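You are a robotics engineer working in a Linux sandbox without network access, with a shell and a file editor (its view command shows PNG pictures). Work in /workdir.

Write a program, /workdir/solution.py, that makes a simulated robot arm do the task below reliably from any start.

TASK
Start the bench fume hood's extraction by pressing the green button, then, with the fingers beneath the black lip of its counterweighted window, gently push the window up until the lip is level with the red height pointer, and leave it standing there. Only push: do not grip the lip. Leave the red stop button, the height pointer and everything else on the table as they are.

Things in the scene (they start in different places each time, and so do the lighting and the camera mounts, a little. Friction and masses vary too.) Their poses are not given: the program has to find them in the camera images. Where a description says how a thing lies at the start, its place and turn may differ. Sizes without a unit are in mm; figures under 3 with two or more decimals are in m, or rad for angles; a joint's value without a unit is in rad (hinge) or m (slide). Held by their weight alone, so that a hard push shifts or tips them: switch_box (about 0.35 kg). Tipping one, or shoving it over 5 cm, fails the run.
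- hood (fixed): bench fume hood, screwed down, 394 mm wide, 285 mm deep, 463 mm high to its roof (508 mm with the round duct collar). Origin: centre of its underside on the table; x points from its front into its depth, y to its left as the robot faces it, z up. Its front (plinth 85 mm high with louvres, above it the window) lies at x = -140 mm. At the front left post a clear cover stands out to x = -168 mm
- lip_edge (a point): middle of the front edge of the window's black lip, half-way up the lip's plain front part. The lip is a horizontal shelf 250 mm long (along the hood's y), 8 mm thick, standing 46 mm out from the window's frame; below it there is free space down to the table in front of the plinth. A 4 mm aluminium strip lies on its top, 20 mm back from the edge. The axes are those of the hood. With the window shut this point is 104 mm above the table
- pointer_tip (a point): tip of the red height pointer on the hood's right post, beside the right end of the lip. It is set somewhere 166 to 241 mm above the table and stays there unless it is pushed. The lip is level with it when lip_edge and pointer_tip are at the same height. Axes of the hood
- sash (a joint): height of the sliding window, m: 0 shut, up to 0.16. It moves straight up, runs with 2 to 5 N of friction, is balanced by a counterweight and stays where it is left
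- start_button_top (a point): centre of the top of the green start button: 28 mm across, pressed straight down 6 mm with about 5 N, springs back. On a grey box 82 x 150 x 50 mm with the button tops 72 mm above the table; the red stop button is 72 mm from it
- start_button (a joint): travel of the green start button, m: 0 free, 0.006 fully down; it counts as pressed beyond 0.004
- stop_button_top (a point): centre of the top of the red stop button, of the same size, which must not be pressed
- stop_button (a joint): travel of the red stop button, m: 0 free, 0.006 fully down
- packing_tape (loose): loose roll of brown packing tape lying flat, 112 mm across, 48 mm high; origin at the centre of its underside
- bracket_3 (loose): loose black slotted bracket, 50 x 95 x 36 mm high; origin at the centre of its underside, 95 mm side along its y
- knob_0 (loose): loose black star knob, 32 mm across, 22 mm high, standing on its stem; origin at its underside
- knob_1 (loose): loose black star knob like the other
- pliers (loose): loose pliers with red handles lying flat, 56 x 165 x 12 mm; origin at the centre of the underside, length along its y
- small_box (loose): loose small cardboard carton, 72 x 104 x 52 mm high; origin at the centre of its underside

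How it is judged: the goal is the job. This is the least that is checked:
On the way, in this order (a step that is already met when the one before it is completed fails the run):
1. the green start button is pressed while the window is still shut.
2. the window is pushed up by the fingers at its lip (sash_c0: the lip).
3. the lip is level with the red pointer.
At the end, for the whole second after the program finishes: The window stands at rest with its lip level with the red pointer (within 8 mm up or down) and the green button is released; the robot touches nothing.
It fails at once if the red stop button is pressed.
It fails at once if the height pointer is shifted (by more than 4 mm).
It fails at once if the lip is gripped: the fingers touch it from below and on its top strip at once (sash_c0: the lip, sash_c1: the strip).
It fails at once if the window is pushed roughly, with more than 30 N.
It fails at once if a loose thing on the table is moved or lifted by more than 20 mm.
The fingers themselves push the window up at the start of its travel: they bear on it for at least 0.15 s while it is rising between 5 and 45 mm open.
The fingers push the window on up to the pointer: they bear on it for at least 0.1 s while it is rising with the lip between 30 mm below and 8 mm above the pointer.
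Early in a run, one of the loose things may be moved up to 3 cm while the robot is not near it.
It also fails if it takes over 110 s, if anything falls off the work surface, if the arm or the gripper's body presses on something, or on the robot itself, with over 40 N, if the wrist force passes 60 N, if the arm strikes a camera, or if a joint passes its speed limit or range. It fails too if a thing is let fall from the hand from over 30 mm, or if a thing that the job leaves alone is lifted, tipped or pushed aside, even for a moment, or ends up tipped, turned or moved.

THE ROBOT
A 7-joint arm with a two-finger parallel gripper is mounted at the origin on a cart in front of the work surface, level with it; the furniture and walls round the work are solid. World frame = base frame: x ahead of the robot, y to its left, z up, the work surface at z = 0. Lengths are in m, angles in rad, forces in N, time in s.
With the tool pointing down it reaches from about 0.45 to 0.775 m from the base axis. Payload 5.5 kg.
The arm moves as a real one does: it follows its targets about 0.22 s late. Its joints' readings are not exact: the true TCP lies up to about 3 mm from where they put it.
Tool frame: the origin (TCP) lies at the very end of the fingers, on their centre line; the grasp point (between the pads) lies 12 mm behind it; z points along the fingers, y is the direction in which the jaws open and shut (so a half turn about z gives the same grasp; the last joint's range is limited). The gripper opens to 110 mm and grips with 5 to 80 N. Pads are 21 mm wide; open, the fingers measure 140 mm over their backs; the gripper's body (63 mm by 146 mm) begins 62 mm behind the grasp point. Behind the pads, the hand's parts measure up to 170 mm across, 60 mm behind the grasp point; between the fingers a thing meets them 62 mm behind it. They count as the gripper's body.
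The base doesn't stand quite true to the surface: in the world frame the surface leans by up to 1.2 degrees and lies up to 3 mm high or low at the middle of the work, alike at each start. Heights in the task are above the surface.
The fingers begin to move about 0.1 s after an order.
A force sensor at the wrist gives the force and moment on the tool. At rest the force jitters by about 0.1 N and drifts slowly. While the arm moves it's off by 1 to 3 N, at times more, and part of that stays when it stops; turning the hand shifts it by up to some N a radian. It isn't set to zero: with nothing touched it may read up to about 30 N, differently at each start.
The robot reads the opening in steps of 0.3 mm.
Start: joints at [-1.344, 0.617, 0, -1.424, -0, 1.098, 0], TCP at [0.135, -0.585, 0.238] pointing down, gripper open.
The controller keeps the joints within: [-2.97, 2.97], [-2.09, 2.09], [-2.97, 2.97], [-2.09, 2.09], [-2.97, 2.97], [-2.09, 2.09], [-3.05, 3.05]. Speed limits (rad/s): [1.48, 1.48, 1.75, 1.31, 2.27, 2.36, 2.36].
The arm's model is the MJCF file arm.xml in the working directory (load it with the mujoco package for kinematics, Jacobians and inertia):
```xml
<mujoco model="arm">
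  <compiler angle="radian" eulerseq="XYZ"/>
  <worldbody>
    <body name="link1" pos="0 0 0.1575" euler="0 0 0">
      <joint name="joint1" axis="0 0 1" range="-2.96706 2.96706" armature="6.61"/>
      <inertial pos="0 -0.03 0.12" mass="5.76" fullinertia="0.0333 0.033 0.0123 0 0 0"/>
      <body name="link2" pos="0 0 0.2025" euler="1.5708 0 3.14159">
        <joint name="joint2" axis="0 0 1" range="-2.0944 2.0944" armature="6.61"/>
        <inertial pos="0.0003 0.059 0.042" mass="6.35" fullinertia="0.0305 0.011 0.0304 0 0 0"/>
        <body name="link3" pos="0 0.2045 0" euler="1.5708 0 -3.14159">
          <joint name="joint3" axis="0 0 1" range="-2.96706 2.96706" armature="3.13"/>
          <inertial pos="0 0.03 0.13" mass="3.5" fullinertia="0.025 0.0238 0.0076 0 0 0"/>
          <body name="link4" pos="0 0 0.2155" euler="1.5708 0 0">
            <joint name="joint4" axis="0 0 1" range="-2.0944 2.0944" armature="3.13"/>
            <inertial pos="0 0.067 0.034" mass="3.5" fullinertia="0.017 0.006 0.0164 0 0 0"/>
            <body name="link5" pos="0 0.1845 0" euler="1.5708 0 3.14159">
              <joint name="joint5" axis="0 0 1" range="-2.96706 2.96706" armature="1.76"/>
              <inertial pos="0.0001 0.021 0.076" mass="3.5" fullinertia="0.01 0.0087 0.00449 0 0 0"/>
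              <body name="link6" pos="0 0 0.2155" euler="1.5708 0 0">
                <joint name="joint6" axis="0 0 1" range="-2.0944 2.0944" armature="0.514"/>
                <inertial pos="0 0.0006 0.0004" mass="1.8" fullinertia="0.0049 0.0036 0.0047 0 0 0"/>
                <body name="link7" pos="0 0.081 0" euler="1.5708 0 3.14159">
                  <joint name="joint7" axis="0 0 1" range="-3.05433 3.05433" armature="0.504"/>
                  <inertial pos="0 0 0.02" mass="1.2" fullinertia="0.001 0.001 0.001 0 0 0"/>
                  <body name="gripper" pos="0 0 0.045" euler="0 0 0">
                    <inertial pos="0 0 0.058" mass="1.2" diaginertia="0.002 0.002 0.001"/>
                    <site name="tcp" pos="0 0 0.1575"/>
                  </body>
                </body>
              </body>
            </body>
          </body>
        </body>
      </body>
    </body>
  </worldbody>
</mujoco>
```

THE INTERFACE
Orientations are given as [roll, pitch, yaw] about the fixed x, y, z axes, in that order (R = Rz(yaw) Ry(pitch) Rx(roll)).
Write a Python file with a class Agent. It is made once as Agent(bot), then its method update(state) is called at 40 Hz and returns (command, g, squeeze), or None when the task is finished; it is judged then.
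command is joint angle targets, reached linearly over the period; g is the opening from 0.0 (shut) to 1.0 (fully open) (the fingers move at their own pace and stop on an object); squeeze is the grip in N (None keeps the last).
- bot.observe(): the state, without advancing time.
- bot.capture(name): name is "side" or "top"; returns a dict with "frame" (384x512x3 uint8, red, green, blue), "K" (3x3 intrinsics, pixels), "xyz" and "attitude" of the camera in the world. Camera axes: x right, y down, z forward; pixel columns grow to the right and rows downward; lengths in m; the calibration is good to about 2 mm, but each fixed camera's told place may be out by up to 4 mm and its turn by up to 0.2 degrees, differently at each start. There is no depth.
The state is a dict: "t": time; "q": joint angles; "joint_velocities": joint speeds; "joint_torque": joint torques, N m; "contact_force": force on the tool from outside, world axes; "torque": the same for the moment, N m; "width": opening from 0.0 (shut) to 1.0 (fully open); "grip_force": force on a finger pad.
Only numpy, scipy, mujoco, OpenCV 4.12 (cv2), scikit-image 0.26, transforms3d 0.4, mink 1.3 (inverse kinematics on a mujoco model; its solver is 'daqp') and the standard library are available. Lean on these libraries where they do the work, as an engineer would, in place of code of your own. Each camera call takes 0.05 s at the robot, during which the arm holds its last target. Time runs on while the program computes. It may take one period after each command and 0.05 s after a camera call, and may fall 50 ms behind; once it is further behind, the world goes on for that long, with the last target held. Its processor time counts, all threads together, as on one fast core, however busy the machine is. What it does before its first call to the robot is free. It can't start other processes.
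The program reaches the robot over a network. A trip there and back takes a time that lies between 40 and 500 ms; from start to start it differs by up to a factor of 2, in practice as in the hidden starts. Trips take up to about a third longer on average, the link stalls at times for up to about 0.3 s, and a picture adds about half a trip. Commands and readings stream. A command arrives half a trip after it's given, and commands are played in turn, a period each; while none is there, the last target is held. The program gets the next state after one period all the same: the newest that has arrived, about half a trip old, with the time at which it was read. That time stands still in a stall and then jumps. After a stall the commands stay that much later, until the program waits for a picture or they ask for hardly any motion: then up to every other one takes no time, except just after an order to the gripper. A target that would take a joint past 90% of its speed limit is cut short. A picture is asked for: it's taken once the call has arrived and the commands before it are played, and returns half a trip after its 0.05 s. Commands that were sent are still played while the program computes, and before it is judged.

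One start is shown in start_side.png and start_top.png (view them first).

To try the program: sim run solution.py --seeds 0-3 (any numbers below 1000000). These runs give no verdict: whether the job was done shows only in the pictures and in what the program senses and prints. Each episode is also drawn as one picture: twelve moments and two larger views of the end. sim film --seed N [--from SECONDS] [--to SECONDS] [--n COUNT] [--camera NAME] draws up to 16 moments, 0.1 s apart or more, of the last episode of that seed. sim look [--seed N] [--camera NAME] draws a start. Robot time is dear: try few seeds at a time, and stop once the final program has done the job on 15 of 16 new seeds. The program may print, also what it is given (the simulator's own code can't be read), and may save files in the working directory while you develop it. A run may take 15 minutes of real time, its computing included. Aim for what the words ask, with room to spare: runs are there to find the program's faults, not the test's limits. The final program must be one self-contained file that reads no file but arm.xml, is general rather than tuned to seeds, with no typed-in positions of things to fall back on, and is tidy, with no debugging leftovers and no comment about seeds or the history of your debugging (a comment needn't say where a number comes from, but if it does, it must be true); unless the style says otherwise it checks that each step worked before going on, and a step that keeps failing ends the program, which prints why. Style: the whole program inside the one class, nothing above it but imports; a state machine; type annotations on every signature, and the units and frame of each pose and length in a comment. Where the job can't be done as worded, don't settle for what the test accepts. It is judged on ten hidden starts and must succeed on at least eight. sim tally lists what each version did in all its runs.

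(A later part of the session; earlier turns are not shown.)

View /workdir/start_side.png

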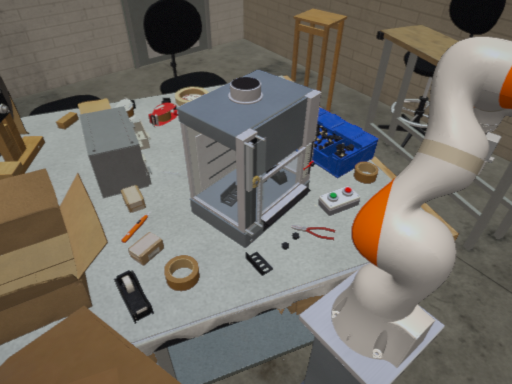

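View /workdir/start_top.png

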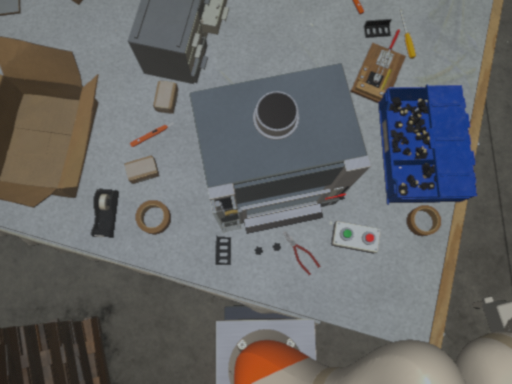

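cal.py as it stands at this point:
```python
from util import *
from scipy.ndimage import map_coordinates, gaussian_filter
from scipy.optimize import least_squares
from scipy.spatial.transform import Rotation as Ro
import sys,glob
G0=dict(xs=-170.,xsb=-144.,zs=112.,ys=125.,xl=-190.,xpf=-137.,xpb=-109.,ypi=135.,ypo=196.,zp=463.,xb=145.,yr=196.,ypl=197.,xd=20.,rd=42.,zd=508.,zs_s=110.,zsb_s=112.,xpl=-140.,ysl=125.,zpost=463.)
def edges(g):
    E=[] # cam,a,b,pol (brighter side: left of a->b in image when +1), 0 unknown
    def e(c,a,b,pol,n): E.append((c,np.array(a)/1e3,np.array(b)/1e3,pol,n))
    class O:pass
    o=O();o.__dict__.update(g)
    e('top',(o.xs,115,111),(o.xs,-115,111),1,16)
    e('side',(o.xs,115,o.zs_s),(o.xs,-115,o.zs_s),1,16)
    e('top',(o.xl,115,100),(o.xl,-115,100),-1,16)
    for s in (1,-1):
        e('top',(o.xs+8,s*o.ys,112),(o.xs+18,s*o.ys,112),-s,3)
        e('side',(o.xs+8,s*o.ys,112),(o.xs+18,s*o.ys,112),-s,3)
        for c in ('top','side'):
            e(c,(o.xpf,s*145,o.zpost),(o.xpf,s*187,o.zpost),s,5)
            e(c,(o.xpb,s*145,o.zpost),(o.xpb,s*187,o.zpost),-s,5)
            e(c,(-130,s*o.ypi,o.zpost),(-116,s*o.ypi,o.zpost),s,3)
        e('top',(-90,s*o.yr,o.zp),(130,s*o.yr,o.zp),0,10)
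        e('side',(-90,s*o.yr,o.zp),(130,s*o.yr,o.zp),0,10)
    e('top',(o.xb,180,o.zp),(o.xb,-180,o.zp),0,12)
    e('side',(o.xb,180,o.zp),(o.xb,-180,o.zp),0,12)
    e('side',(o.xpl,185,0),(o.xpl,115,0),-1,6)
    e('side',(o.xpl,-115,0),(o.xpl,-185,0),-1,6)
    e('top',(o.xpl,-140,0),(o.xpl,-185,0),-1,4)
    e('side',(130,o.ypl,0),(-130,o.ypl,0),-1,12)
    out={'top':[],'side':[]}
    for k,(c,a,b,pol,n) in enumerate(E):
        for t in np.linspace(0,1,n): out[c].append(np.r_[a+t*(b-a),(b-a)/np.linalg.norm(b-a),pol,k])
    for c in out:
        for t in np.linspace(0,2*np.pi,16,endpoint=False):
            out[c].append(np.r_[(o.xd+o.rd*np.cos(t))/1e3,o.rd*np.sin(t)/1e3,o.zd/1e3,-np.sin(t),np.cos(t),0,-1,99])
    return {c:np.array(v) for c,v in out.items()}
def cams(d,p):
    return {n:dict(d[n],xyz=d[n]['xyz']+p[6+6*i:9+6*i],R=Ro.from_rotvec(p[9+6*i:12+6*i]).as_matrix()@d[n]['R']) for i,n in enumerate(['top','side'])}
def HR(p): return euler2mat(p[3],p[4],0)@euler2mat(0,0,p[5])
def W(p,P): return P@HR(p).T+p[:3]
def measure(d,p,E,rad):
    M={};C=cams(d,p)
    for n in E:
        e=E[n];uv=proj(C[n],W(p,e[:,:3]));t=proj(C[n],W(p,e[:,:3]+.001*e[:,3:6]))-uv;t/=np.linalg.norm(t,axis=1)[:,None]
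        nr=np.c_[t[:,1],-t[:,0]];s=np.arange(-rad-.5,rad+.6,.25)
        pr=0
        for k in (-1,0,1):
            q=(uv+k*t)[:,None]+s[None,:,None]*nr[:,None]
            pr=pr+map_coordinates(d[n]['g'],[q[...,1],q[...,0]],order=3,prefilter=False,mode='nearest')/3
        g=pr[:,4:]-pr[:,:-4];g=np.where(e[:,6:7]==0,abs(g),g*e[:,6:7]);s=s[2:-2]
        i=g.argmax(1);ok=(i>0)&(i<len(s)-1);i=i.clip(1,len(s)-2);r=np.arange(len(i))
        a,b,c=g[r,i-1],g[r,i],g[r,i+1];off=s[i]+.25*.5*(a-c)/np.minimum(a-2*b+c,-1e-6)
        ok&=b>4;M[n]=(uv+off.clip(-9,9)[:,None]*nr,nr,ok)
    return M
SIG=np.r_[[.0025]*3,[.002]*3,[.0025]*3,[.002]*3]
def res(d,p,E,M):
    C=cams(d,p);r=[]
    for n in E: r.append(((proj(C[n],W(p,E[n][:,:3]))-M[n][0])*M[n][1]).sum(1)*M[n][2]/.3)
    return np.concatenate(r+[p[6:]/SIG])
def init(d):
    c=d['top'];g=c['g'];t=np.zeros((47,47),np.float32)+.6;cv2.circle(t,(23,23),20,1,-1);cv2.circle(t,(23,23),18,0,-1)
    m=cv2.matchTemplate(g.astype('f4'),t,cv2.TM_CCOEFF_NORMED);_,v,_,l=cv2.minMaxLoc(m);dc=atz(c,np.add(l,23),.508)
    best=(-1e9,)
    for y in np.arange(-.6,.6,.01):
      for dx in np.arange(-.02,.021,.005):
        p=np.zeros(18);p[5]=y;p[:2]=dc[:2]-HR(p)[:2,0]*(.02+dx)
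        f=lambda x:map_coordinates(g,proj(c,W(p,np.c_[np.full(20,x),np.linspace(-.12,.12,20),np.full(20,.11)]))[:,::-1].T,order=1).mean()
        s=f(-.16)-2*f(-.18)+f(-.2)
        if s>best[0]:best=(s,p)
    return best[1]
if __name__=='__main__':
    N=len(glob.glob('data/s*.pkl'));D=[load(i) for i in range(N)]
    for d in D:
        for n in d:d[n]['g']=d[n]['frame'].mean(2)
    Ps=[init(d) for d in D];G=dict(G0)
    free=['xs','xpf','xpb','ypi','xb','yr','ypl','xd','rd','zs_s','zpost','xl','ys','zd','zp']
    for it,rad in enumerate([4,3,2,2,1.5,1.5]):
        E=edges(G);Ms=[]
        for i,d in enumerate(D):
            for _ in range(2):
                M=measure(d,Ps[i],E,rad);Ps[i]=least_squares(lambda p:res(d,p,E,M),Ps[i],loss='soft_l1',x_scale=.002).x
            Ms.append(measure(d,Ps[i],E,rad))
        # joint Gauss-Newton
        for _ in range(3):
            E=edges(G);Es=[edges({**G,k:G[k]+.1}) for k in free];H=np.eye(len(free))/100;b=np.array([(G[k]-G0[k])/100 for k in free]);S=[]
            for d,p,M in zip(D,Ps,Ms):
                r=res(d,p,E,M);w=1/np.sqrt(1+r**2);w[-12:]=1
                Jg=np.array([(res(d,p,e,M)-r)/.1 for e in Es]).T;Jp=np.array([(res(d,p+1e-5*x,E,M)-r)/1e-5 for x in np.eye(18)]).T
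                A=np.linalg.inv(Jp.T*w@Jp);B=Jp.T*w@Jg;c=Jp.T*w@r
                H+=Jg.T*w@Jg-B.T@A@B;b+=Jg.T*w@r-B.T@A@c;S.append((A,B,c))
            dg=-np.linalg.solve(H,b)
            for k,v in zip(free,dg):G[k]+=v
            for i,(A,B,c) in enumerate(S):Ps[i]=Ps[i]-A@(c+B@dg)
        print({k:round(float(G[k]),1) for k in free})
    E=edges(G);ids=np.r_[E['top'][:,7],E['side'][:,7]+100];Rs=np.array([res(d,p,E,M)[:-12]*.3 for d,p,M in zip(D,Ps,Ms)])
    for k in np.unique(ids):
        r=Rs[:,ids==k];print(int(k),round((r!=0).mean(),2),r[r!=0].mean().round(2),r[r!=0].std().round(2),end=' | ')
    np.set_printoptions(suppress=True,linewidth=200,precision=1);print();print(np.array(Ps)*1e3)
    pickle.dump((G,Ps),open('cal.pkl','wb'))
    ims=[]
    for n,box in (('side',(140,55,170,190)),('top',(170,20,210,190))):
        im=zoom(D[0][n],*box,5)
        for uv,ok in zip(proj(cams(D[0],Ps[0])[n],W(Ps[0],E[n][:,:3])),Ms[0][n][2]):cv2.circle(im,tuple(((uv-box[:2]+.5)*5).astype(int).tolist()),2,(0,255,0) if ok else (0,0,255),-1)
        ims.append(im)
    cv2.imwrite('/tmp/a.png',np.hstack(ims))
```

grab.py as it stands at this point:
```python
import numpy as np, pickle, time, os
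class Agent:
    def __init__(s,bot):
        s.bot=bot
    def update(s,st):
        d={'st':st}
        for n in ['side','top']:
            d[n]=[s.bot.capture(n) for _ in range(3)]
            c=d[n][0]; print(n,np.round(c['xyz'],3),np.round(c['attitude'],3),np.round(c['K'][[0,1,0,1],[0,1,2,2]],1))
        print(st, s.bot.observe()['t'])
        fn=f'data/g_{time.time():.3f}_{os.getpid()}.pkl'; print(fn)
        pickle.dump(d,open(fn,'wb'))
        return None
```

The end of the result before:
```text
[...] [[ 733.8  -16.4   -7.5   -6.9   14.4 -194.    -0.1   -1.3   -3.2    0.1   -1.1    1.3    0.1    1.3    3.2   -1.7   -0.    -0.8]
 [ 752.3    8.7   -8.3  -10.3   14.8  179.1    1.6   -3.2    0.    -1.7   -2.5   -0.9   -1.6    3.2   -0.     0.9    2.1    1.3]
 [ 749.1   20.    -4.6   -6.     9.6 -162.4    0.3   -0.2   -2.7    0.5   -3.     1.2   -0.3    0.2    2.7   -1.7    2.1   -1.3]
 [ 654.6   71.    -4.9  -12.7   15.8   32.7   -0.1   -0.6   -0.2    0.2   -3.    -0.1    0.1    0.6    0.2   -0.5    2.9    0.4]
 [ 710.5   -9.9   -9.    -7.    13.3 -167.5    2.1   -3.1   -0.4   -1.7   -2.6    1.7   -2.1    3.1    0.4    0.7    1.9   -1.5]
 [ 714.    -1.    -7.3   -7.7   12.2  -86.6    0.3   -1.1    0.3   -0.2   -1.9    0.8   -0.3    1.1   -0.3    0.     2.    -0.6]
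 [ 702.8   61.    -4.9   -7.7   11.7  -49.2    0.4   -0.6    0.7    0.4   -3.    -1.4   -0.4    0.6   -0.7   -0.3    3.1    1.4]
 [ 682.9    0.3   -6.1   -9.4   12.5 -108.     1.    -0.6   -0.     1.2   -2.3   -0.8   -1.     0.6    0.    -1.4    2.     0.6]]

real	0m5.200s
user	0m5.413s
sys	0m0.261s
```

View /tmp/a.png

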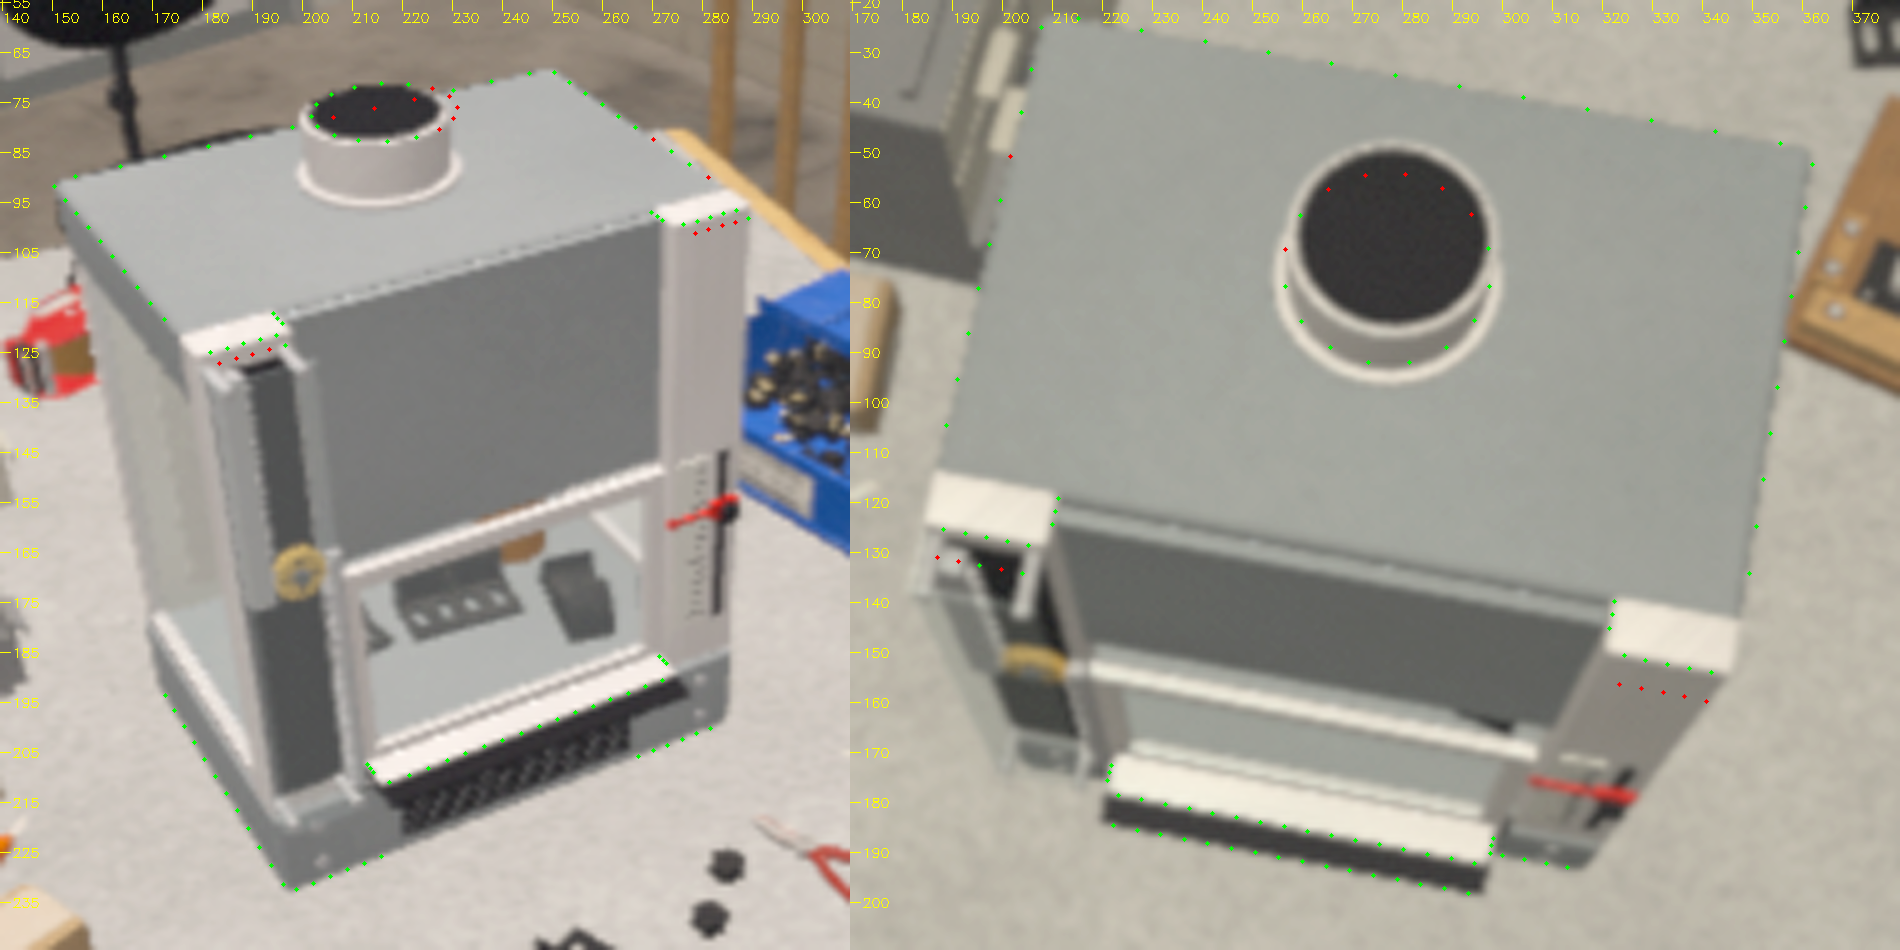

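```bash
cd /workdir; sed -i "s/(o.xpf,s\*187,o.zpost),s,5)/(o.xpf,s*187,o.zpost),-s,5)/; s/(o.xpb,s\*187,o.zpost),-s,5)/(o.xpb,s*187,o.zpost),s,5)/; s/np.cos(t),0,-1,99/np.cos(t),0,1,99/; s/xd=20.,rd=42./xd=20.,rd=44./" cal.py
sed -i "s/d\[n\]\['g'\]=d\[n\]\['frame'\].mean(2)/d[n]['g']=128*((d[n]['frame']\/128.)**float(sys.argv[1])).mean(2)/" cal.py
for g in 2.2 1; do python cal.py $g | tail -n 10; done
```

View /tmp/a.png

```text
{'xs': -173.2, 'xpf': -141.5, 'xpb': -113.8, 'ypi': 136.6, 'xb': 138.8, 'yr': 197.4, 'ypl': 193.7, 'xd': 25.8, 'rd': 51.4, 'zs_s': 105.6, 'zpost': 461.3, 'xl': -192.8, 'ys': 122.8, 'zd': 507.3, 'zp': 460.9}
0 1.0 -0.0 0.13 | 2 1.0 0.0 0.17 | 3 1.0 0.13 0.12 | 5 1.0 0.04 0.17 | 6 1.0 -0.11 0.12 | 7 1.0 -0.04 0.21 | 11 0.95 -0.01 0.38 | 13 1.0 -0.09 0.14 | 15 1.0 -0.09 0.14 | 16 1.0 0.05 0.11 | 17 1.0 -0.11 0.24 | 21 1.0 0.03 0.27 | 23 0.97 -0.02 0.25 | 27 1.0 0.22 0.19 | 99 0.93 -0.0 0.23 | 101 1.0 -0.0 0.04 | 104 1.0 -0.45 0.17 | 108 1.0 -0.21 0.07 | 109 1.0 0.15 0.07 | 110 1.0 -0.08 0.11 | 112 0.98 0.01 0.16 | 114 1.0 -0.05 0.16 | 118 1.0 0.07 0.05 | 119 1.0 -0.23 0.1 | 120 1.0 -0.03 0.16 | 122 0.91 0.03 0.19 | 124 0.75 0.04 0.18 | 125 1.0 -0.03 0.08 | 126 1.0 -0.14 0.08 | 128 1.0 -0.0 0.09 | 199 0.66 0.1 0.36 | 
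[[ 734.9  -18.1   -8.9   -8.9   13.2 -195.2    0.1   -1.8   -4.5   -0.4   -2.     1.    -0.1    1.8    4.5   -1.9    0.4   -0.4]
 [ 753.5    6.9   -9.7  -10.    13.3  178.2    2.3   -3.6   -1.5   -2.6   -3.3   -1.2   -2.3    3.6    1.5    1.1    2.2    1.5]
 [ 750.2   18.    -6.3   -8.4    9.3 -164.     0.7   -0.7   -4.     0.1   -3.9    0.9   -0.7    0.7    4.    -2.     2.5   -0.9]
 [ 655.6   69.8   -5.7  -13.9   13.    32.2    0.3   -1.3   -0.9    0.3   -3.4   -0.7   -0.3    1.3    0.9   -1.     3.     1. ]
 [ 711.3  -11.4  -10.2   -8.7   12.4 -168.8    2.2   -3.7   -1.7   -2.    -3.4    1.4   -2.2    3.7    1.7    0.4    2.3   -1. ]
 [ 714.7   -2.5   -8.6   -8.6   11.9  -87.4    0.3   -1.9   -0.9   -0.5   -2.7    0.8   -0.3    1.9    0.9   -0.4    2.3   -0.3]
 [ 703.8   59.5   -6.    -9.5   10.5  -50.3    0.9   -1.5   -0.3    0.6   -3.7   -2.    -0.9    1.5    0.3   -1.2    3.3    2.2]
 [ 683.6   -1.1   -7.3  -10.2   11.2 -108.9    1.6   -0.9   -1.     0.6   -2.5   -1.    -1.6    0.9    1.    -1.3    1.8    0.7]]
{'xs': -174.6, 'xpf': -141.1, 'xpb': -112.5, 'ypi': 136.1, 'xb': 139.7, 'yr': 197.6, 'ypl': 192.8, 'xd': 27.1, 'rd': 51.5, 'zs_s': 105.3, 'zpost': 460.7, 'xl': -192.3, 'ys': 123.6, 'zd': 506.2, 'zp': 459.9}
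0 1.0 -0.0 0.13 | 2 1.0 0.01 0.18 | 3 1.0 0.16 0.18 | 5 1.0 0.03 0.27 | 6 1.0 -0.08 0.13 | 7 1.0 -0.07 0.28 | 11 0.94 -0.02 0.37 | 13 1.0 -0.07 0.27 | 15 1.0 -0.11 0.14 | 16 1.0 0.07 0.11 | 17 1.0 -0.06 0.24 | 21 0.99 -0.03 0.24 | 23 0.97 -0.02 0.24 | 27 1.0 0.2 0.18 | 99 0.91 0.01 0.24 | 101 1.0 0.0 0.04 | 104 1.0 -0.34 0.19 | 108 1.0 -0.18 0.07 | 109 1.0 0.13 0.06 | 110 1.0 -0.05 0.11 | 112 0.99 -0.02 0.21 | 114 1.0 -0.07 0.15 | 118 1.0 0.06 0.05 | 119 1.0 -0.21 0.1 | 120 1.0 -0.1 0.21 | 122 0.89 0.06 0.18 | 124 0.75 0.04 0.21 | 125 1.0 -0.03 0.07 | 126 1.0 -0.13 0.07 | 128 1.0 -0.0 0.1 | 199 0.66 0.03 0.36 | 
[[ 735.   -17.7   -8.4   -9.1   10.6 -194.9   -0.1   -1.7   -3.9   -0.1   -1.8    1.1    0.1    1.7    3.9   -1.9    0.4   -0.5]
 [ 753.6    7.8   -9.2   -9.2   10.4  178.7    1.8   -3.1   -0.9   -2.4   -3.1   -1.3   -1.8    3.1    0.9    1.3    2.4    1.6]
 [ 750.4   18.6   -5.4   -8.4    6.1 -163.4    0.4   -0.8   -3.6    0.4   -3.8    1.1   -0.4    0.8    3.6   -2.1    2.5   -1. ]
 [ 655.8   70.2   -5.2  -13.7   10.1   32.5    0.3   -1.1   -0.4    0.4   -3.1   -0.5   -0.3    1.1    0.4   -0.8    2.9    0.8]
 [ 711.7  -10.9   -9.7   -8.8    9.4 -168.     2.1   -3.5   -1.2   -1.8   -3.3    1.3   -2.1    3.5    1.2    0.4    2.3   -1. ]
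 [ 715.1   -2.    -8.2   -8.7    8.9  -87.3    0.1   -1.3   -0.5   -0.6   -2.7    0.5   -0.1    1.3    0.5    0.     2.6   -0.1]
 [ 704.1   60.    -5.6   -9.5    7.6  -49.7    0.7   -1.3    0.2    0.8   -3.5   -2.1   -0.7    1.3   -0.2   -1.     3.4    2.2]
 [ 684.    -0.7   -7.   -10.3    8.3 -108.6    1.4   -0.7   -0.4    0.8   -2.5   -1.1   -1.4    0.7    0.4   -1.1    1.9    0.8]]
```

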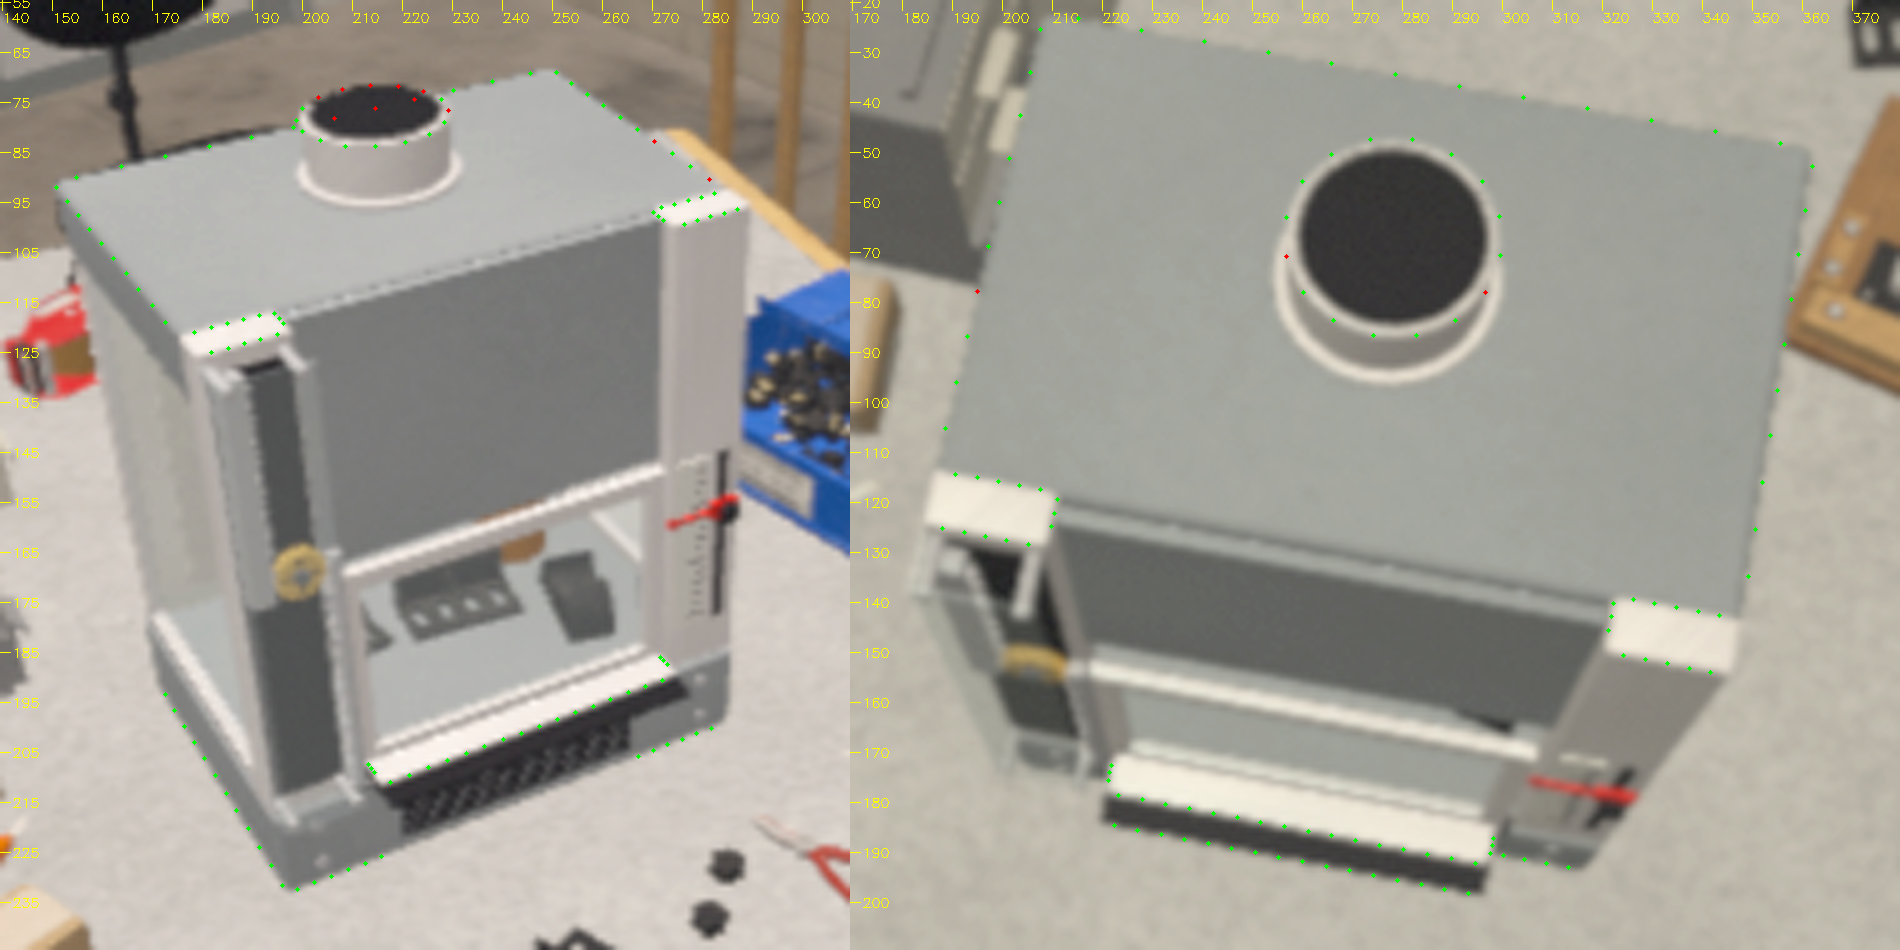

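```bash
cd /workdir; sed -i "s/np.cos(t),0,1,99/np.cos(t),0,-1,99/; s/xd=20.,rd=44./xd=27.,rd=44./; s/xs=-170./xs=-173./; s/xl=-190./xl=-192./;s/xpf=-137.,xpb=-109./xpf=-140.,xpb=-112./; s/xb=145/xb=140/; s/\*(.02+dx)/*(.027+dx)/" cal.py; python cal.py 1 | tail -n 10; python -c "import matplotlib; print(matplotlib.__version__)"
cat > prof.py <<'E'
from cal import *
G,Ps=pickle.load(open('cal.pkl','rb'))
im=np.full((1200,1600,3),255,'uint8')
for i in range(8):
    d=load(i);p=Ps[i];C=cams(d,p)
    for row,n in enumerate(['side','top']):
        c=C[n];g=c['frame'].mean(2);V,U=np.mgrid[:384,:512];r=np.c_[U.ravel(),V.ravel(),np.ones(U.size)]@np.linalg.inv(c['K']).T@c['R'].T@HR(p);o=(c['xyz']-p[:3])@HR(p)
        if n=='side':P=o+r*((-.172-o[0])/r[:,0])[:,None];s=(P[:,2]-.04)*1e4;m=(abs(P[:,1]+.0)<.1)
        else:P=o+r*((.112-o[2])/r[:,2])[:,None];s=(P[:,0]+.23)*1e4;m=abs(P[:,1])<.1
        m&=(s>0)&(s<1600)
        if i in (0,3,4):
          for a,b in zip(s[m],g.ravel()[m]):cv2.circle(im,(int(a),int(580+600*row-2.7*b)),1,[(255,0,0),0,0,(0,160,0),(0,0,255)][i],-1)
for k in range(0,1600,100):
    cv2.line(im,(k,0),(k,1200),(200,200,200));cv2.putText(im,str(40+k//10),(k,590),0,.5,0);cv2.putText(im,str(-230+k//10),(k,1190),0,.5,0)
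cv2.imwrite('/tmp/a.png',im)
E
python prof.py
```

View /tmp/a.png

```text
{'xs': -174.7, 'xpf': -141.7, 'xpb': -113.1, 'ypi': 136.1, 'xb': 138.9, 'yr': 197.5, 'ypl': 192.5, 'xd': 24.7, 'rd': 44.6, 'zs_s': 105.1, 'zpost': 460.4, 'xl': -192.4, 'ys': 123.5, 'zd': 509.3, 'zp': 460.1}
0 1.0 -0.01 0.13 | 2 1.0 0.01 0.17 | 3 1.0 0.16 0.18 | 5 1.0 0.05 0.27 | 6 1.0 -0.07 0.13 | 7 1.0 -0.07 0.27 | 11 0.94 -0.04 0.38 | 13 1.0 -0.07 0.27 | 15 1.0 -0.12 0.14 | 16 1.0 0.06 0.11 | 17 1.0 -0.06 0.25 | 21 0.99 -0.03 0.23 | 23 0.97 -0.02 0.24 | 27 1.0 0.19 0.18 | 99 1.0 0.05 0.09 | 101 1.0 0.0 0.04 | 104 1.0 -0.33 0.18 | 108 1.0 -0.2 0.07 | 109 1.0 0.11 0.06 | 110 1.0 -0.01 0.11 | 112 0.99 -0.02 0.2 | 114 1.0 -0.07 0.16 | 118 1.0 0.09 0.04 | 119 1.0 -0.2 0.1 | 120 1.0 -0.03 0.19 | 122 0.89 0.05 0.14 | 124 0.76 0.04 0.21 | 125 1.0 -0.02 0.07 | 126 1.0 -0.13 0.07 | 128 1.0 -0.0 0.1 | 199 0.96 -0.16 0.28 | 
[[ 734.6  -17.4   -7.9   -8.7   12.2 -194.8    0.    -1.6   -3.9   -0.1   -1.5    1.1   -0.     1.6    3.9   -1.9    0.2   -0.6]
 [ 753.1    8.1   -8.7   -9.7   12.   178.6    1.9   -2.8   -0.7   -2.3   -2.9   -1.3   -1.9    2.8    0.7    1.3    2.2    1.5]
 [ 749.9   18.9   -5.    -7.9    7.8 -163.2    0.3   -0.7   -3.4    0.5   -3.6    1.2   -0.3    0.7    3.4   -2.1    2.4   -1.1]
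 [ 655.6   70.2   -4.7  -13.7   11.8   32.4    0.6   -1.    -0.6    0.3   -2.9   -0.6   -0.6    1.     0.6   -0.9    2.6    0.7]
 [ 711.4  -10.7   -9.3   -8.5   11.1 -168.1    2.3   -3.4   -1.1   -1.8   -3.     1.3   -2.3    3.4    1.1    0.4    2.    -1.1]
 [ 714.8   -1.8   -7.8   -8.6   10.6  -87.3    0.1   -1.1   -0.5   -0.5   -2.6    0.4   -0.1    1.1    0.5    0.     2.4   -0.2]
 [ 703.8   60.1   -5.    -9.5    9.1  -49.8    0.8   -1.2    0.2    0.8   -3.3   -2.    -0.8    1.2   -0.2   -1.1    3.2    2. ]
 [ 683.6   -0.5   -6.3  -10.1    9.8 -108.6    1.4   -0.6   -0.6    0.8   -2.4   -1.1   -1.4    0.6    0.6   -1.2    1.8    0.8]]
Traceback (most recent call last):
  File "<string>", line 1, in <module>
    import matplotlib; print(matplotlib.__version__)
    ^^^^^^^^^^^^^^^^^
ModuleNotFoundError: No module named 'matplotlib'
```

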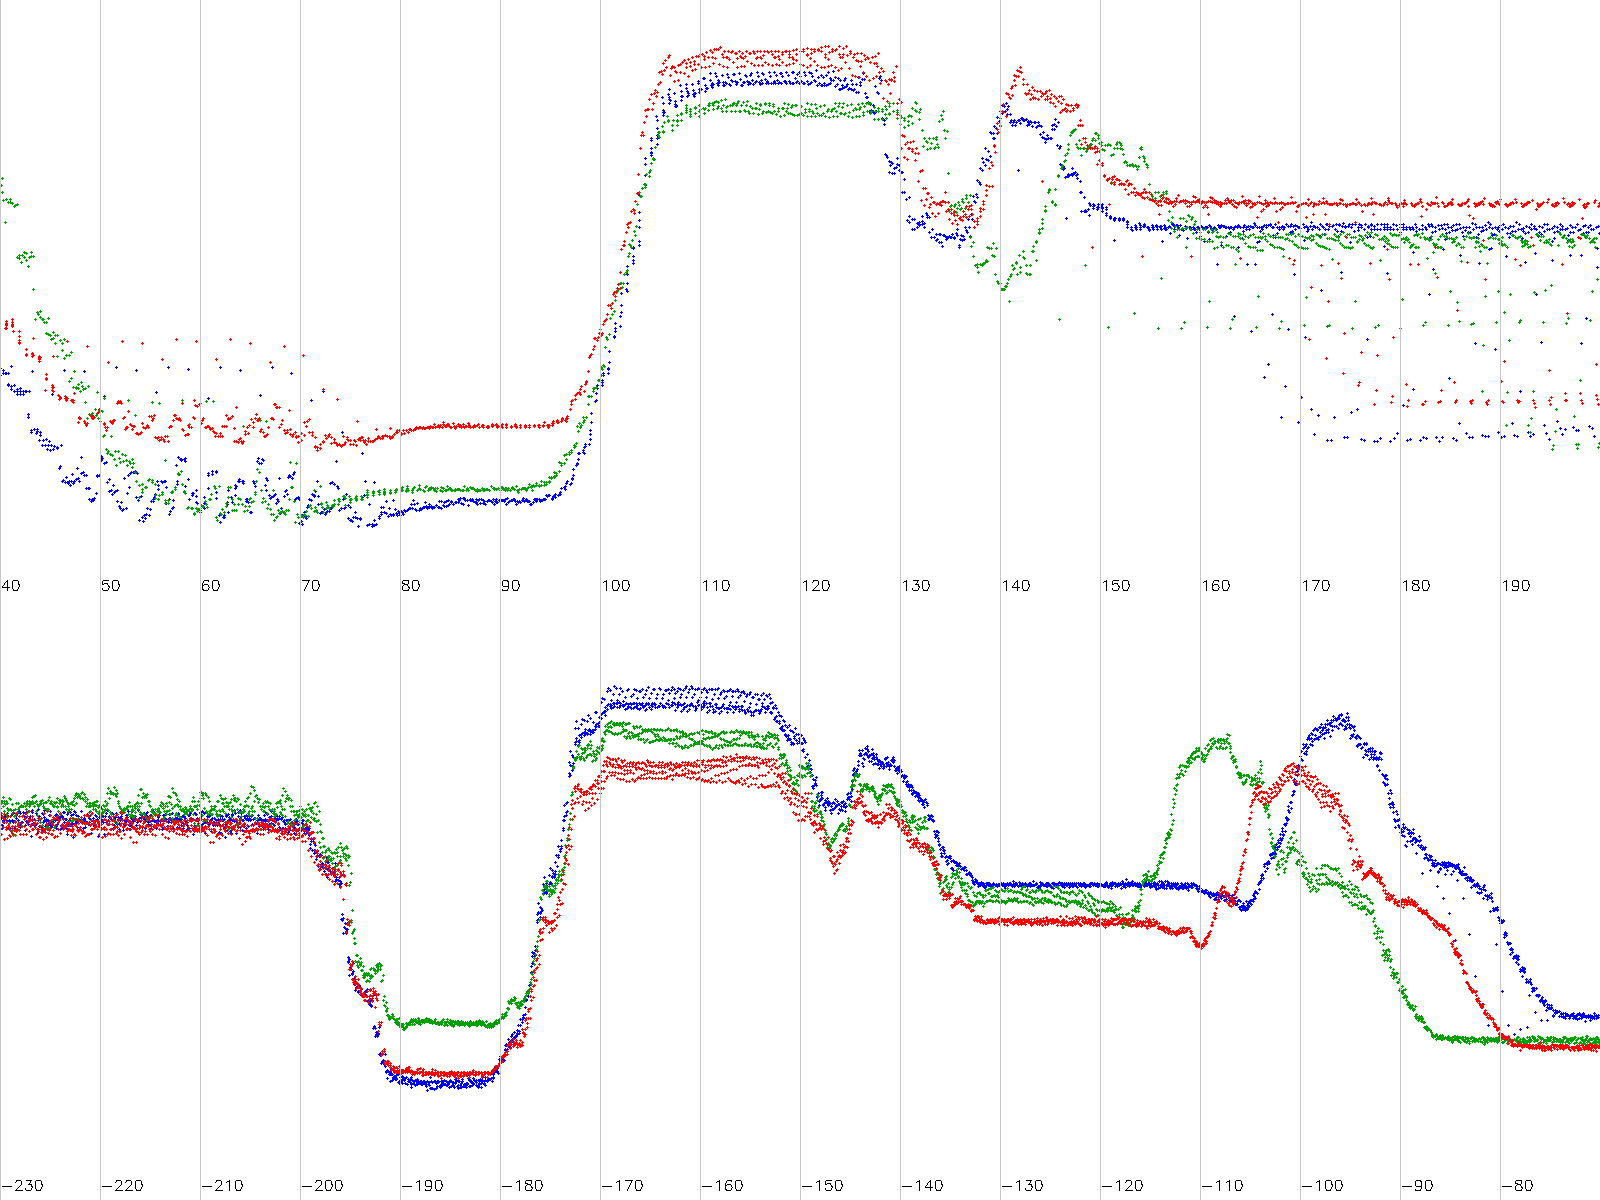

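```bash
cd /workdir; cat > btn.py <<'E'
from cal import *
G,Ps=pickle.load(open('cal.pkl','rb'))
np.set_printoptions(suppress=True,linewidth=200,precision=1)
def tri(C,a,b):
    A=0;B=0
    for c,uv in ((C['side'],a),(C['top'],b)):
        r=ray(c,uv);M=np.eye(3)-np.outer(r,r);A=A+M;B=B+M@c['xyz']
    p=np.linalg.solve(A,B);return p,(proj(C['side'],p)-a)[0]
def blob(c,ch,near=None):
    f=c['frame'].astype(float);s=f[...,ch]-np.delete(f,ch,2).max(2)
    if near is None: v,u=np.unravel_index(gaussian_filter(s,2).argmax(),s.shape)
    else:
        u0,v0=np.round(near).astype(int);w=gaussian_filter(s,2)[v0-8:v0+9,u0-8:u0+9];v,u=np.unravel_index(w.argmax(),w.shape);u+=u0-8;v+=v0-8
    w=s[v-8:v+9,u-8:u+9];w=np.clip(w/w.max()-.3,0,.4);V,U=np.mgrid[v-8:v+9,u-8:u+9];return np.array([(w*U).sum(),(w*V).sum()])/w.sum()
for i in range(len(Ps)):
    d=load(i);p=Ps[i];a=blob(d['top'],1);b=blob(d['side'],1,proj(d['side'],atz(d['top'],a,.07))[0])
    q,e=tri(d,b,a);q2,e2=tri(cams(d,p),b,a);print(q*1e3,e,q2*1e3,e2,'hood',(q2-p[:3])@HR(p)*1e3)
d=load(0);print(d['side']['K'],d['top']['K'],pickle.load(open('data/s0.pkl','rb'))['top'][0].keys())
# straightness of the table's right edge in the top view
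for i in range(3):
    f=load(i)['top']['frame'].astype(float);s=f[...,0]-f[...,2];pts=[]
    for v in range(5,340,6):
        u0=int(500-v*.19);w=s[v,u0-25:min(u0+25,511)];w=np.clip(w-np.median(w)-20,0,25)
        if w.sum()>80:pts.append((v,u0-25+(w*np.arange(len(w))).sum()/w.sum()))
    pts=np.array(pts);print(pts[:,1]-np.polyval(np.polyfit(*pts.T,1),pts[:,0]))
E
python btn.py
```

```text
[ 356.2 -237.2   59. ] [-0.2 -0. ] [ 357.1 -237.9   63.4] [-0.5 -0. ] hood [-328.4 -290.2   64.8]
[371.8 337.7  75. ] [-0.6 -0.1] [379.7 335.8  55.3] [-0.4 -0.1] hood [-310.1  388.4   62.7]
[550.8 426.6  58.7] [0.4 0.1] [553.9 424.9  56.1] [-0.4 -0.1] hood [-259.7  368.2   62.8]
[ 511.6 -287.    74.3] [0.1 0. ] [ 515.5 -290.6   68. ] [-0.5 -0.1] hood [-152.6 -357.    66.2]
[ 358.1 -253.8   79. ] [0.1 0. ] [ 364.2 -264.4   62.9] [-0.5 -0.1] hood [-300.5 -308.8   66.1]
[ 460.7 -323.8   72. ] [0.2 0. ] [ 464.5 -328.9   63.9] [-0.2 -0. ] hood [-221.6 -348.3   66.2]
[417.6 250.8  70.2] [0.5 0.1] [422.8 250.3  59.7] [-0.3 -0.1] hood [-290.6  175.4   63.9]
[474.8 277.   63.2] [0.4 0.1] [478.8 276.3  56.8] [-0.4 -0.1] hood [-234.2  252.3   63.9]
[[376.3   0.  255.8]
 [  0.  376.3 194.4]
 [  0.    0.    1. ]] [[431.7   0.  250.8]
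 [  0.  431.7 192.6]
 [  0.    0.    1. ]] dict_keys(['frame', 'K', 'xyz', 'attitude'])
[-2.5 -2.7 -2.5 -2.5 -2.5 -2.6 -2.6 -2.4 -2.3 -2.4 -2.5 -2.3 -2.3 -2.3 -2.4 -2.3 -2.2 -2.1 -2.3 -2.2 -1.5 -1.8  6.2  7.3  7.8 10.4 11.7 11.5 12.9 11.6 13.5 14.5 13.  -2.  -7.8 -6.8 -6.1 -7.7 -7.9
 -2.  -2.  -2.  -1.8 -1.9 -1.9 -1.9 -1.8 -1.7 -1.8 -1.8 -1.7 -1.7 -1.8 -1.8 -1.7 -1.8]
[-2.6 -2.5 -2.5 -2.7 -2.7 -2.7 -2.5 -2.6 -2.7 -2.7 -2.6 -2.4 -2.6 -2.5 -2.5 -2.4 -2.4 -2.4 -2.1 -2.2 -0.8  0.1  1.  16.7 17.6 18.7 19.1 19.8 18.  -2.3 -2.4 -2.4 -2.5 -2.6 -2.6 -2.5 -2.4 -2.5 -2.5
 -2.5 -2.5 -2.3 -2.5 -2.4 -2.4 -2.4 -2.5 -2.4 -2.4 -2.3 -2.5 -2.4 -2.4 -1.4]
[-2.4 -2.3 -2.4 -2.5 -2.4 -2.5 -2.4 -2.4 -2.4 -2.5 -2.4 -2.4 -2.3 -2.2 -2.1 -2.3 -2.3 -2.2 -2.1 -2.4 -1.1 -0.3  0.4 16.4 17.1 18.1 18.3 18.9 17.6 -1.8 -2.4 -2.4 -4.  -3.6 -2.3 -2.3 -2.4 -2.4 -2.4
 -2.4 -2.4 -2.3 -2.2 -2.3 -2.3 -2.3 -2.4 -2.3 -2.3 -2.3 -2.3 -2.4 -2.3]
```

```bash
cd /workdir; cat > grab.py <<'E'
import pickle, time, os
class Agent:
    def __init__(s,bot):
        s.bot=bot
    def update(s,st):
        d={n:[s.bot.capture(n)] for n in ['side','top']}
        fn=f'data/g_{time.time():.3f}_{os.getpid()}.pkl'; print(fn)
        pickle.dump(d,open(fn,'wb'))
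        return None
E
sim run grab.py --seeds 8-27 > g.log; i=8; for f in $(grep -o 'data/g.*pkl' g.log); do mv $f data/s$i.pkl; i=$((i+1)); done; ls data | wc -l
python - <<'E'
s=open('cal.py').read()
s=s.replace("zpost=463.)","zpost=463.,zpl=0.,zpl2=0.,xplt=-140.,yrs=197.)").replace("e('side',(o.xpl,185,0),(o.xpl,115,0)","e('side',(o.xpl,185,o.zpl),(o.xpl,115,o.zpl)").replace("e('side',(o.xpl,-115,0),(o.xpl,-185,0)","e('side',(o.xpl,-115,o.zpl),(o.xpl,-185,o.zpl)").replace("(o.xpl,-140,0),(o.xpl,-185,0),-1,4","(o.xplt,-140,0),(o.xplt,-185,0),-1,4")
s=s.replace("free=['xs','xpf'","free=['zpl','xplt','xpf'").replace("xs=-173.","xs=-172.")
open('cal.py','w').write(s)
E
python cal.py 1 | tail -n 30; python btn.py | head -28
```

```text
28
{'zpl': 8.3, 'xplt': -138.9, 'xpf': -137.6, 'xpb': -109.2, 'ypi': 135.3, 'xb': 140.9, 'yr': 196.3, 'ypl': 190.1, 'xd': 28.0, 'rd': 44.3, 'zs_s': 109.3, 'zpost': 460.0, 'xl': -189.7, 'ys': 123.0, 'zd': 508.1, 'zp': 459.3}
0 1.0 -0.0 0.13 | 2 1.0 0.0 0.17 | 3 1.0 0.17 0.24 | 5 1.0 0.05 0.32 | 6 1.0 -0.06 0.11 | 7 1.0 -0.06 0.27 | 11 0.92 -0.01 0.33 | 13 1.0 -0.08 0.26 | 15 1.0 -0.1 0.13 | 16 1.0 0.09 0.1 | 17 1.0 0.0 0.27 | 21 0.95 -0.01 0.33 | 23 0.97 -0.01 0.24 | 27 0.98 -0.0 0.18 | 99 1.0 0.05 0.09 | 101 1.0 0.0 0.06 | 104 1.0 -0.13 0.15 | 108 1.0 -0.15 0.09 | 109 1.0 0.15 0.09 | 110 1.0 -0.03 0.2 | 112 0.98 -0.01 0.2 | 114 1.0 0.11 0.17 | 118 1.0 0.09 0.07 | 119 1.0 -0.2 0.12 | 120 1.0 -0.14 0.2 | 122 0.92 0.01 0.2 | 124 0.74 -0.04 0.35 | 125 1.0 0.03 0.07 | 126 1.0 -0.03 0.08 | 128 1.0 -0.0 0.11 | 199 0.96 -0.15 0.26 | 
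[[ 726.3  -13.5   -1.8   -8.4    9.5 -193.8   -0.9   -0.3   -2.4    1.1    1.5    1.7    0.9    0.3    2.4   -2.2   -2.1   -1.2]
 [ 746.    10.    -3.1   -9.     8.8  178.7    1.4   -1.1    0.1   -2.1   -0.3   -1.2   -1.4    1.1   -0.1    1.8    0.     1. ]
 [ 741.7   22.3    1.4   -7.4    4.8 -162.1   -0.3    0.6   -2.2    1.5   -0.6    1.8    0.3   -0.6    2.2   -2.2   -0.    -1.9]
 [ 648.5   72.3    1.3  -13.1    8.8   33.    -0.     0.6    0.     0.8   -0.4   -0.4    0.    -0.6   -0.    -0.6    0.4    0.2]
 [ 703.4   -7.1   -2.9   -8.2    8.3 -167.1    1.5   -2.     0.1   -0.7   -0.1    1.8   -1.5    2.    -0.1    0.3   -0.3   -1.7]
 [ 707.1    1.3   -1.8   -8.3    7.6  -86.7   -0.5    0.3    0.5    0.3    0.1    0.8    0.5   -0.3   -0.5   -0.     0.2   -0.7]
 [ 696.2   62.8    1.    -8.8    6.3  -49.     0.2    0.5    1.1    1.5   -0.6   -1.8   -0.2   -0.5   -1.1   -0.9    0.9    1.6]
 [ 675.9    2.7   -0.2   -9.9    7.  -108.     0.6    0.8    0.4    1.7    0.4   -0.7   -0.6   -0.8   -0.4   -1.3   -0.4    0.2]
 [ 696.6   54.2    0.   -10.3    9.   115.1    0.     0.1   -0.5   -0.    -0.5   -0.8   -0.    -0.1    0.5   -0.1    0.3    0.7]
 [ 675.4   76.4   -1.3   -9.3    8.4  111.7   -0.5    0.6   -2.5    0.     1.1    1.4    0.5   -0.6    2.5   -0.9   -1.7   -1.4]
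 [ 768.9  -52.3   -1.8   -6.6    8.9 -140.1    0.5    1.    -0.3    0.4    1.1    1.3   -0.5   -1.     0.3   -0.2   -1.3   -1.8]
 [ 685.6  -56.7    0.6   -9.5    9.4 -187.6    2.9    0.4    1.6    1.4   -1.6    1.4   -2.9   -0.4   -1.6   -0.6    1.4   -2.6]
 [ 695.2  -13.3   -0.6   -7.9    7.2 -127.5    0.     0.2    1.2   -0.2    0.1    2.    -0.    -0.2   -1.2    0.7    0.3   -2.1]
 [ 744.3   -4.9    1.4   -9.1    7.3  -94.4   -1.1   -1.1    0.1    0.1    3.3    0.4    1.1    1.1   -0.1   -0.4   -3.     0.4]
 [ 693.6   60.4   -0.4  -10.7    7.6  146.4    1.9   -1.2   -1.9   -0.7   -0.8   -1.1   -1.9    1.2    1.9   -0.4   -0.3    0.7]
 [ 665.3   76.8   -2.1   -7.4    8.7 -179.8   -0.8   -0.5   -1.9    0.5   -0.2    0.9    0.8    0.5    1.9   -1.4   -0.1   -0.4]
 [ 684.3  -21.2    1.3  -10.4    6.4  -61.1    1.2    0.8   -0.1    0.4   -2.     0.1   -1.2   -0.8    0.1   -0.2    1.7   -0.8]
 [ 691.3  -86.     1.7  -11.4    8.1  -53.     0.5   -0.5    0.5   -1.3   -0.2    0.3   -0.5    0.5   -0.5    1.4    0.2   -0.3]
 [ 631.8  -52.    -1.4   -7.     8.7 -165.2   -0.9   -0.4    1.1    0.4    0.2    0.7    0.9    0.4   -1.1   -0.1    0.4   -0.2]
 [ 733.8  -24.6   -1.7   -8.4    7.5 -173.2    0.6   -1.2    1.     0.1   -0.     0.7   -0.6    1.2   -1.     0.     0.2   -0.6]
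 [ 646.5  -23.7    4.2   -9.7    7.4   13.5    0.6   -0.5   -0.7    1.4   -1.7    0.1   -0.6    0.5    0.7   -1.8    1.4   -0.2]
 [ 716.8 -100.9    2.    -9.9    7.2 -164.9   -0.4   -1.    -3.1   -1.5    1.2    0.4    0.4    1.     3.1   -0.1   -2.1    0.1]
 [ 676.2 -119.     3.2  -10.2    7.5   59.4    1.5    0.    -1.2    1.1    0.6   -1.    -1.5   -0.     1.2   -1.6   -1.4    0.4]
 [ 749.5   62.2   -2.8   -8.     9.6 -154.4   -0.4    0.6   -0.9    0.7    1.6    3.7    0.4   -0.6    0.9   -0.8   -1.8   -3.7]
 [ 671.9   86.    -2.7   -8.6    8.7    3.5   -0.4   -1.5   -0.1   -1.5   -1.8   -0.3    0.4    1.5    0.1    1.1    1.9    1. ]
 [ 708.2 -108.6   -2.4  -10.3   10.4  -53.1    0.8    0.5    2.     2.6   -0.8   -2.2   -0.8   -0.5   -2.    -1.7    1.3    1.7]
 [ 645.8   34.3   -0.3   -9.8    7.5   83.4    1.1   -0.9   -0.2   -1.8   -1.4    1.3   -1.1    0.9    0.2    1.5    1.    -1.5]
 [ 740.3   10.1   -0.9  -10.9    8.8  -69.8   -1.1   -1.3   -0.5    1.     1.4   -1.1    1.1    1.3    0.5   -1.6   -1.2    1.9]]
[ 356.2 -237.2   59. ] [-0.2 -0. ] [ 352.8 -232.3   72.5] [-0.1 -0. ] hood [-324.9 -287.3   68.9]
[371.8 337.7  75. ] [-0.6 -0.1] [375.8 336.8  64.5] [-0.1 -0. ] hood [-306.9  386.9   67.2]
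[550.8 426.6  58.7] [0.4 0.1] [547.1 425.3  67.9] [-0.2 -0. ] hood [-257.3  365.8   68.6]
[ 511.6 -287.    74.3] [0.1 0. ] [ 510.8 -285.6   76.3] [-0.2 -0. ] hood [-150.1 -354.1   69.2]
[ 358.1 -253.8   79. ] [0.1 0. ] [ 360.2 -258.8   71.9] [-0.1 -0. ] hood [-297.1 -306.    69.9]
[ 460.7 -323.8   72. ] [0.2 0. ] [ 459.9 -323.2   72.4] [0.1 0. ] hood [-218.7 -345.3   69.5]
[417.6 250.8  70.2] [0.5 0.1] [418.  252.1  69.7] [-0.1 -0. ] hood [-287.4  174.8   68.6]
[474.8 277.   63.2] [0.4 0.1] [473.1 278.   67.5] [-0.2 -0. ] hood [-231.7  251.1   69.1]
[ 436.8 -322.    74.8] [-0.1 -0. ] [ 437.2 -321.8   75.1] [-0. -0.] hood [-301.6 -344.4   68.9]
[419.4 423.7  55.4] [-0.4 -0.1] [416.1 422.   65.4] [-0.1 -0. ] hood [-219.8  371.9   67.8]
[ 418.5 -277.6   66.4] [0.2 0. ] [ 416.2 -275.5   71.2] [-0.1 -0. ] hood [-318.7 -270.9   68.5]
[ 436.3 -242.6   78.7] [1.5 0.2] [ 438.1 -245.9   71.8] [-0.1 -0. ] hood [-208.4 -232.8   67.1]
[504.7 377.1  66.1] [0.1 0. ] [503.4 377.   66.2] [-0.2 -0.1] hood [-240.3  362.2   68.4]
[ 513.6 -259.5   65.9] [-1.2 -0.2] [ 510.  -255.7   74.1] [-0.1 -0. ] hood [-210.1 -272.4   68.8]
[443.7 296.4  71.5] [-0.2 -0. ] [447.4 294.6  66.5] [-0.1 -0. ] hood [-210.   267.    67.6]
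[ 420.2 -328.7   66.1] [-0.2 -0. ] [ 418.7 -326.3   72.7] [-0.3 -0. ] hood [-171.1 -441.2   69.6]
[508.1 335.4  70.6] [1.1 0.2] [510.3 335.   66.6] [-0.1 -0. ] hood [-195.7  344.2   67.9]
[507.5 342.2  71.6] [-0.3 -0.1] [509.8 341.8  65.8] [-0.1 -0. ] hood [-204.4  416.8   67.5]
[380.9 317.4  65. ] [-0.3 -0.1] [379.8 318.1  65.6] [-0.2 -0. ] hood [-309.9  323.1   67.4]
[465.2 430.3  69. ] [-0.1 -0. ] [466.1 430.5  65.5] [-0.2 -0. ] hood [-342.5  401.5   69. ]
[446.  327.5  68.8] [0.9 0.2] [447.4 327.2  67.3] [0.1 0. ] hood [-194.8  353.    65.1]
[ 438.5 -245.5   67.9] [-0.9 -0.1] [ 437.8 -245.    73.8] [-0.1 -0. ] hood [-252.  -188.7   68.4]
[405.5 398.3  63.7] [0.3 0.1] [405.6 397.9  67.1] [-0. -0.] hood [-239.9  531.4   67.2]
[518.3 306.4  53.6] [-0. -0.] [511.9 306.1  65.7] [-0.2 -0. ] hood [-272.8  203.8   68.2]
[ 370.6 -222.2   80.1] [-0.4 -0. ] [ 374.2 -227.3   69.9] [-0.1 -0. ] hood [-299.4 -312.8   67.3]
[ 381.7 -356.3   70.8] [0.4 0. ] [ 381.3 -353.7   72. ] [-0. -0.] hood [-314.2 -262.9   68.5]
[437.5 340.5  76.1] [-0.2 -0. ] [441.1 339.1  66.8] [-0.2 -0.1] hood [-179.1  320.2   68.5]
[475.3 267.4  61.7] [-0.8 -0.2] [473.5 268.3  67.1] [-0. -0.] hood [-284.7  238.2   68.5]
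```

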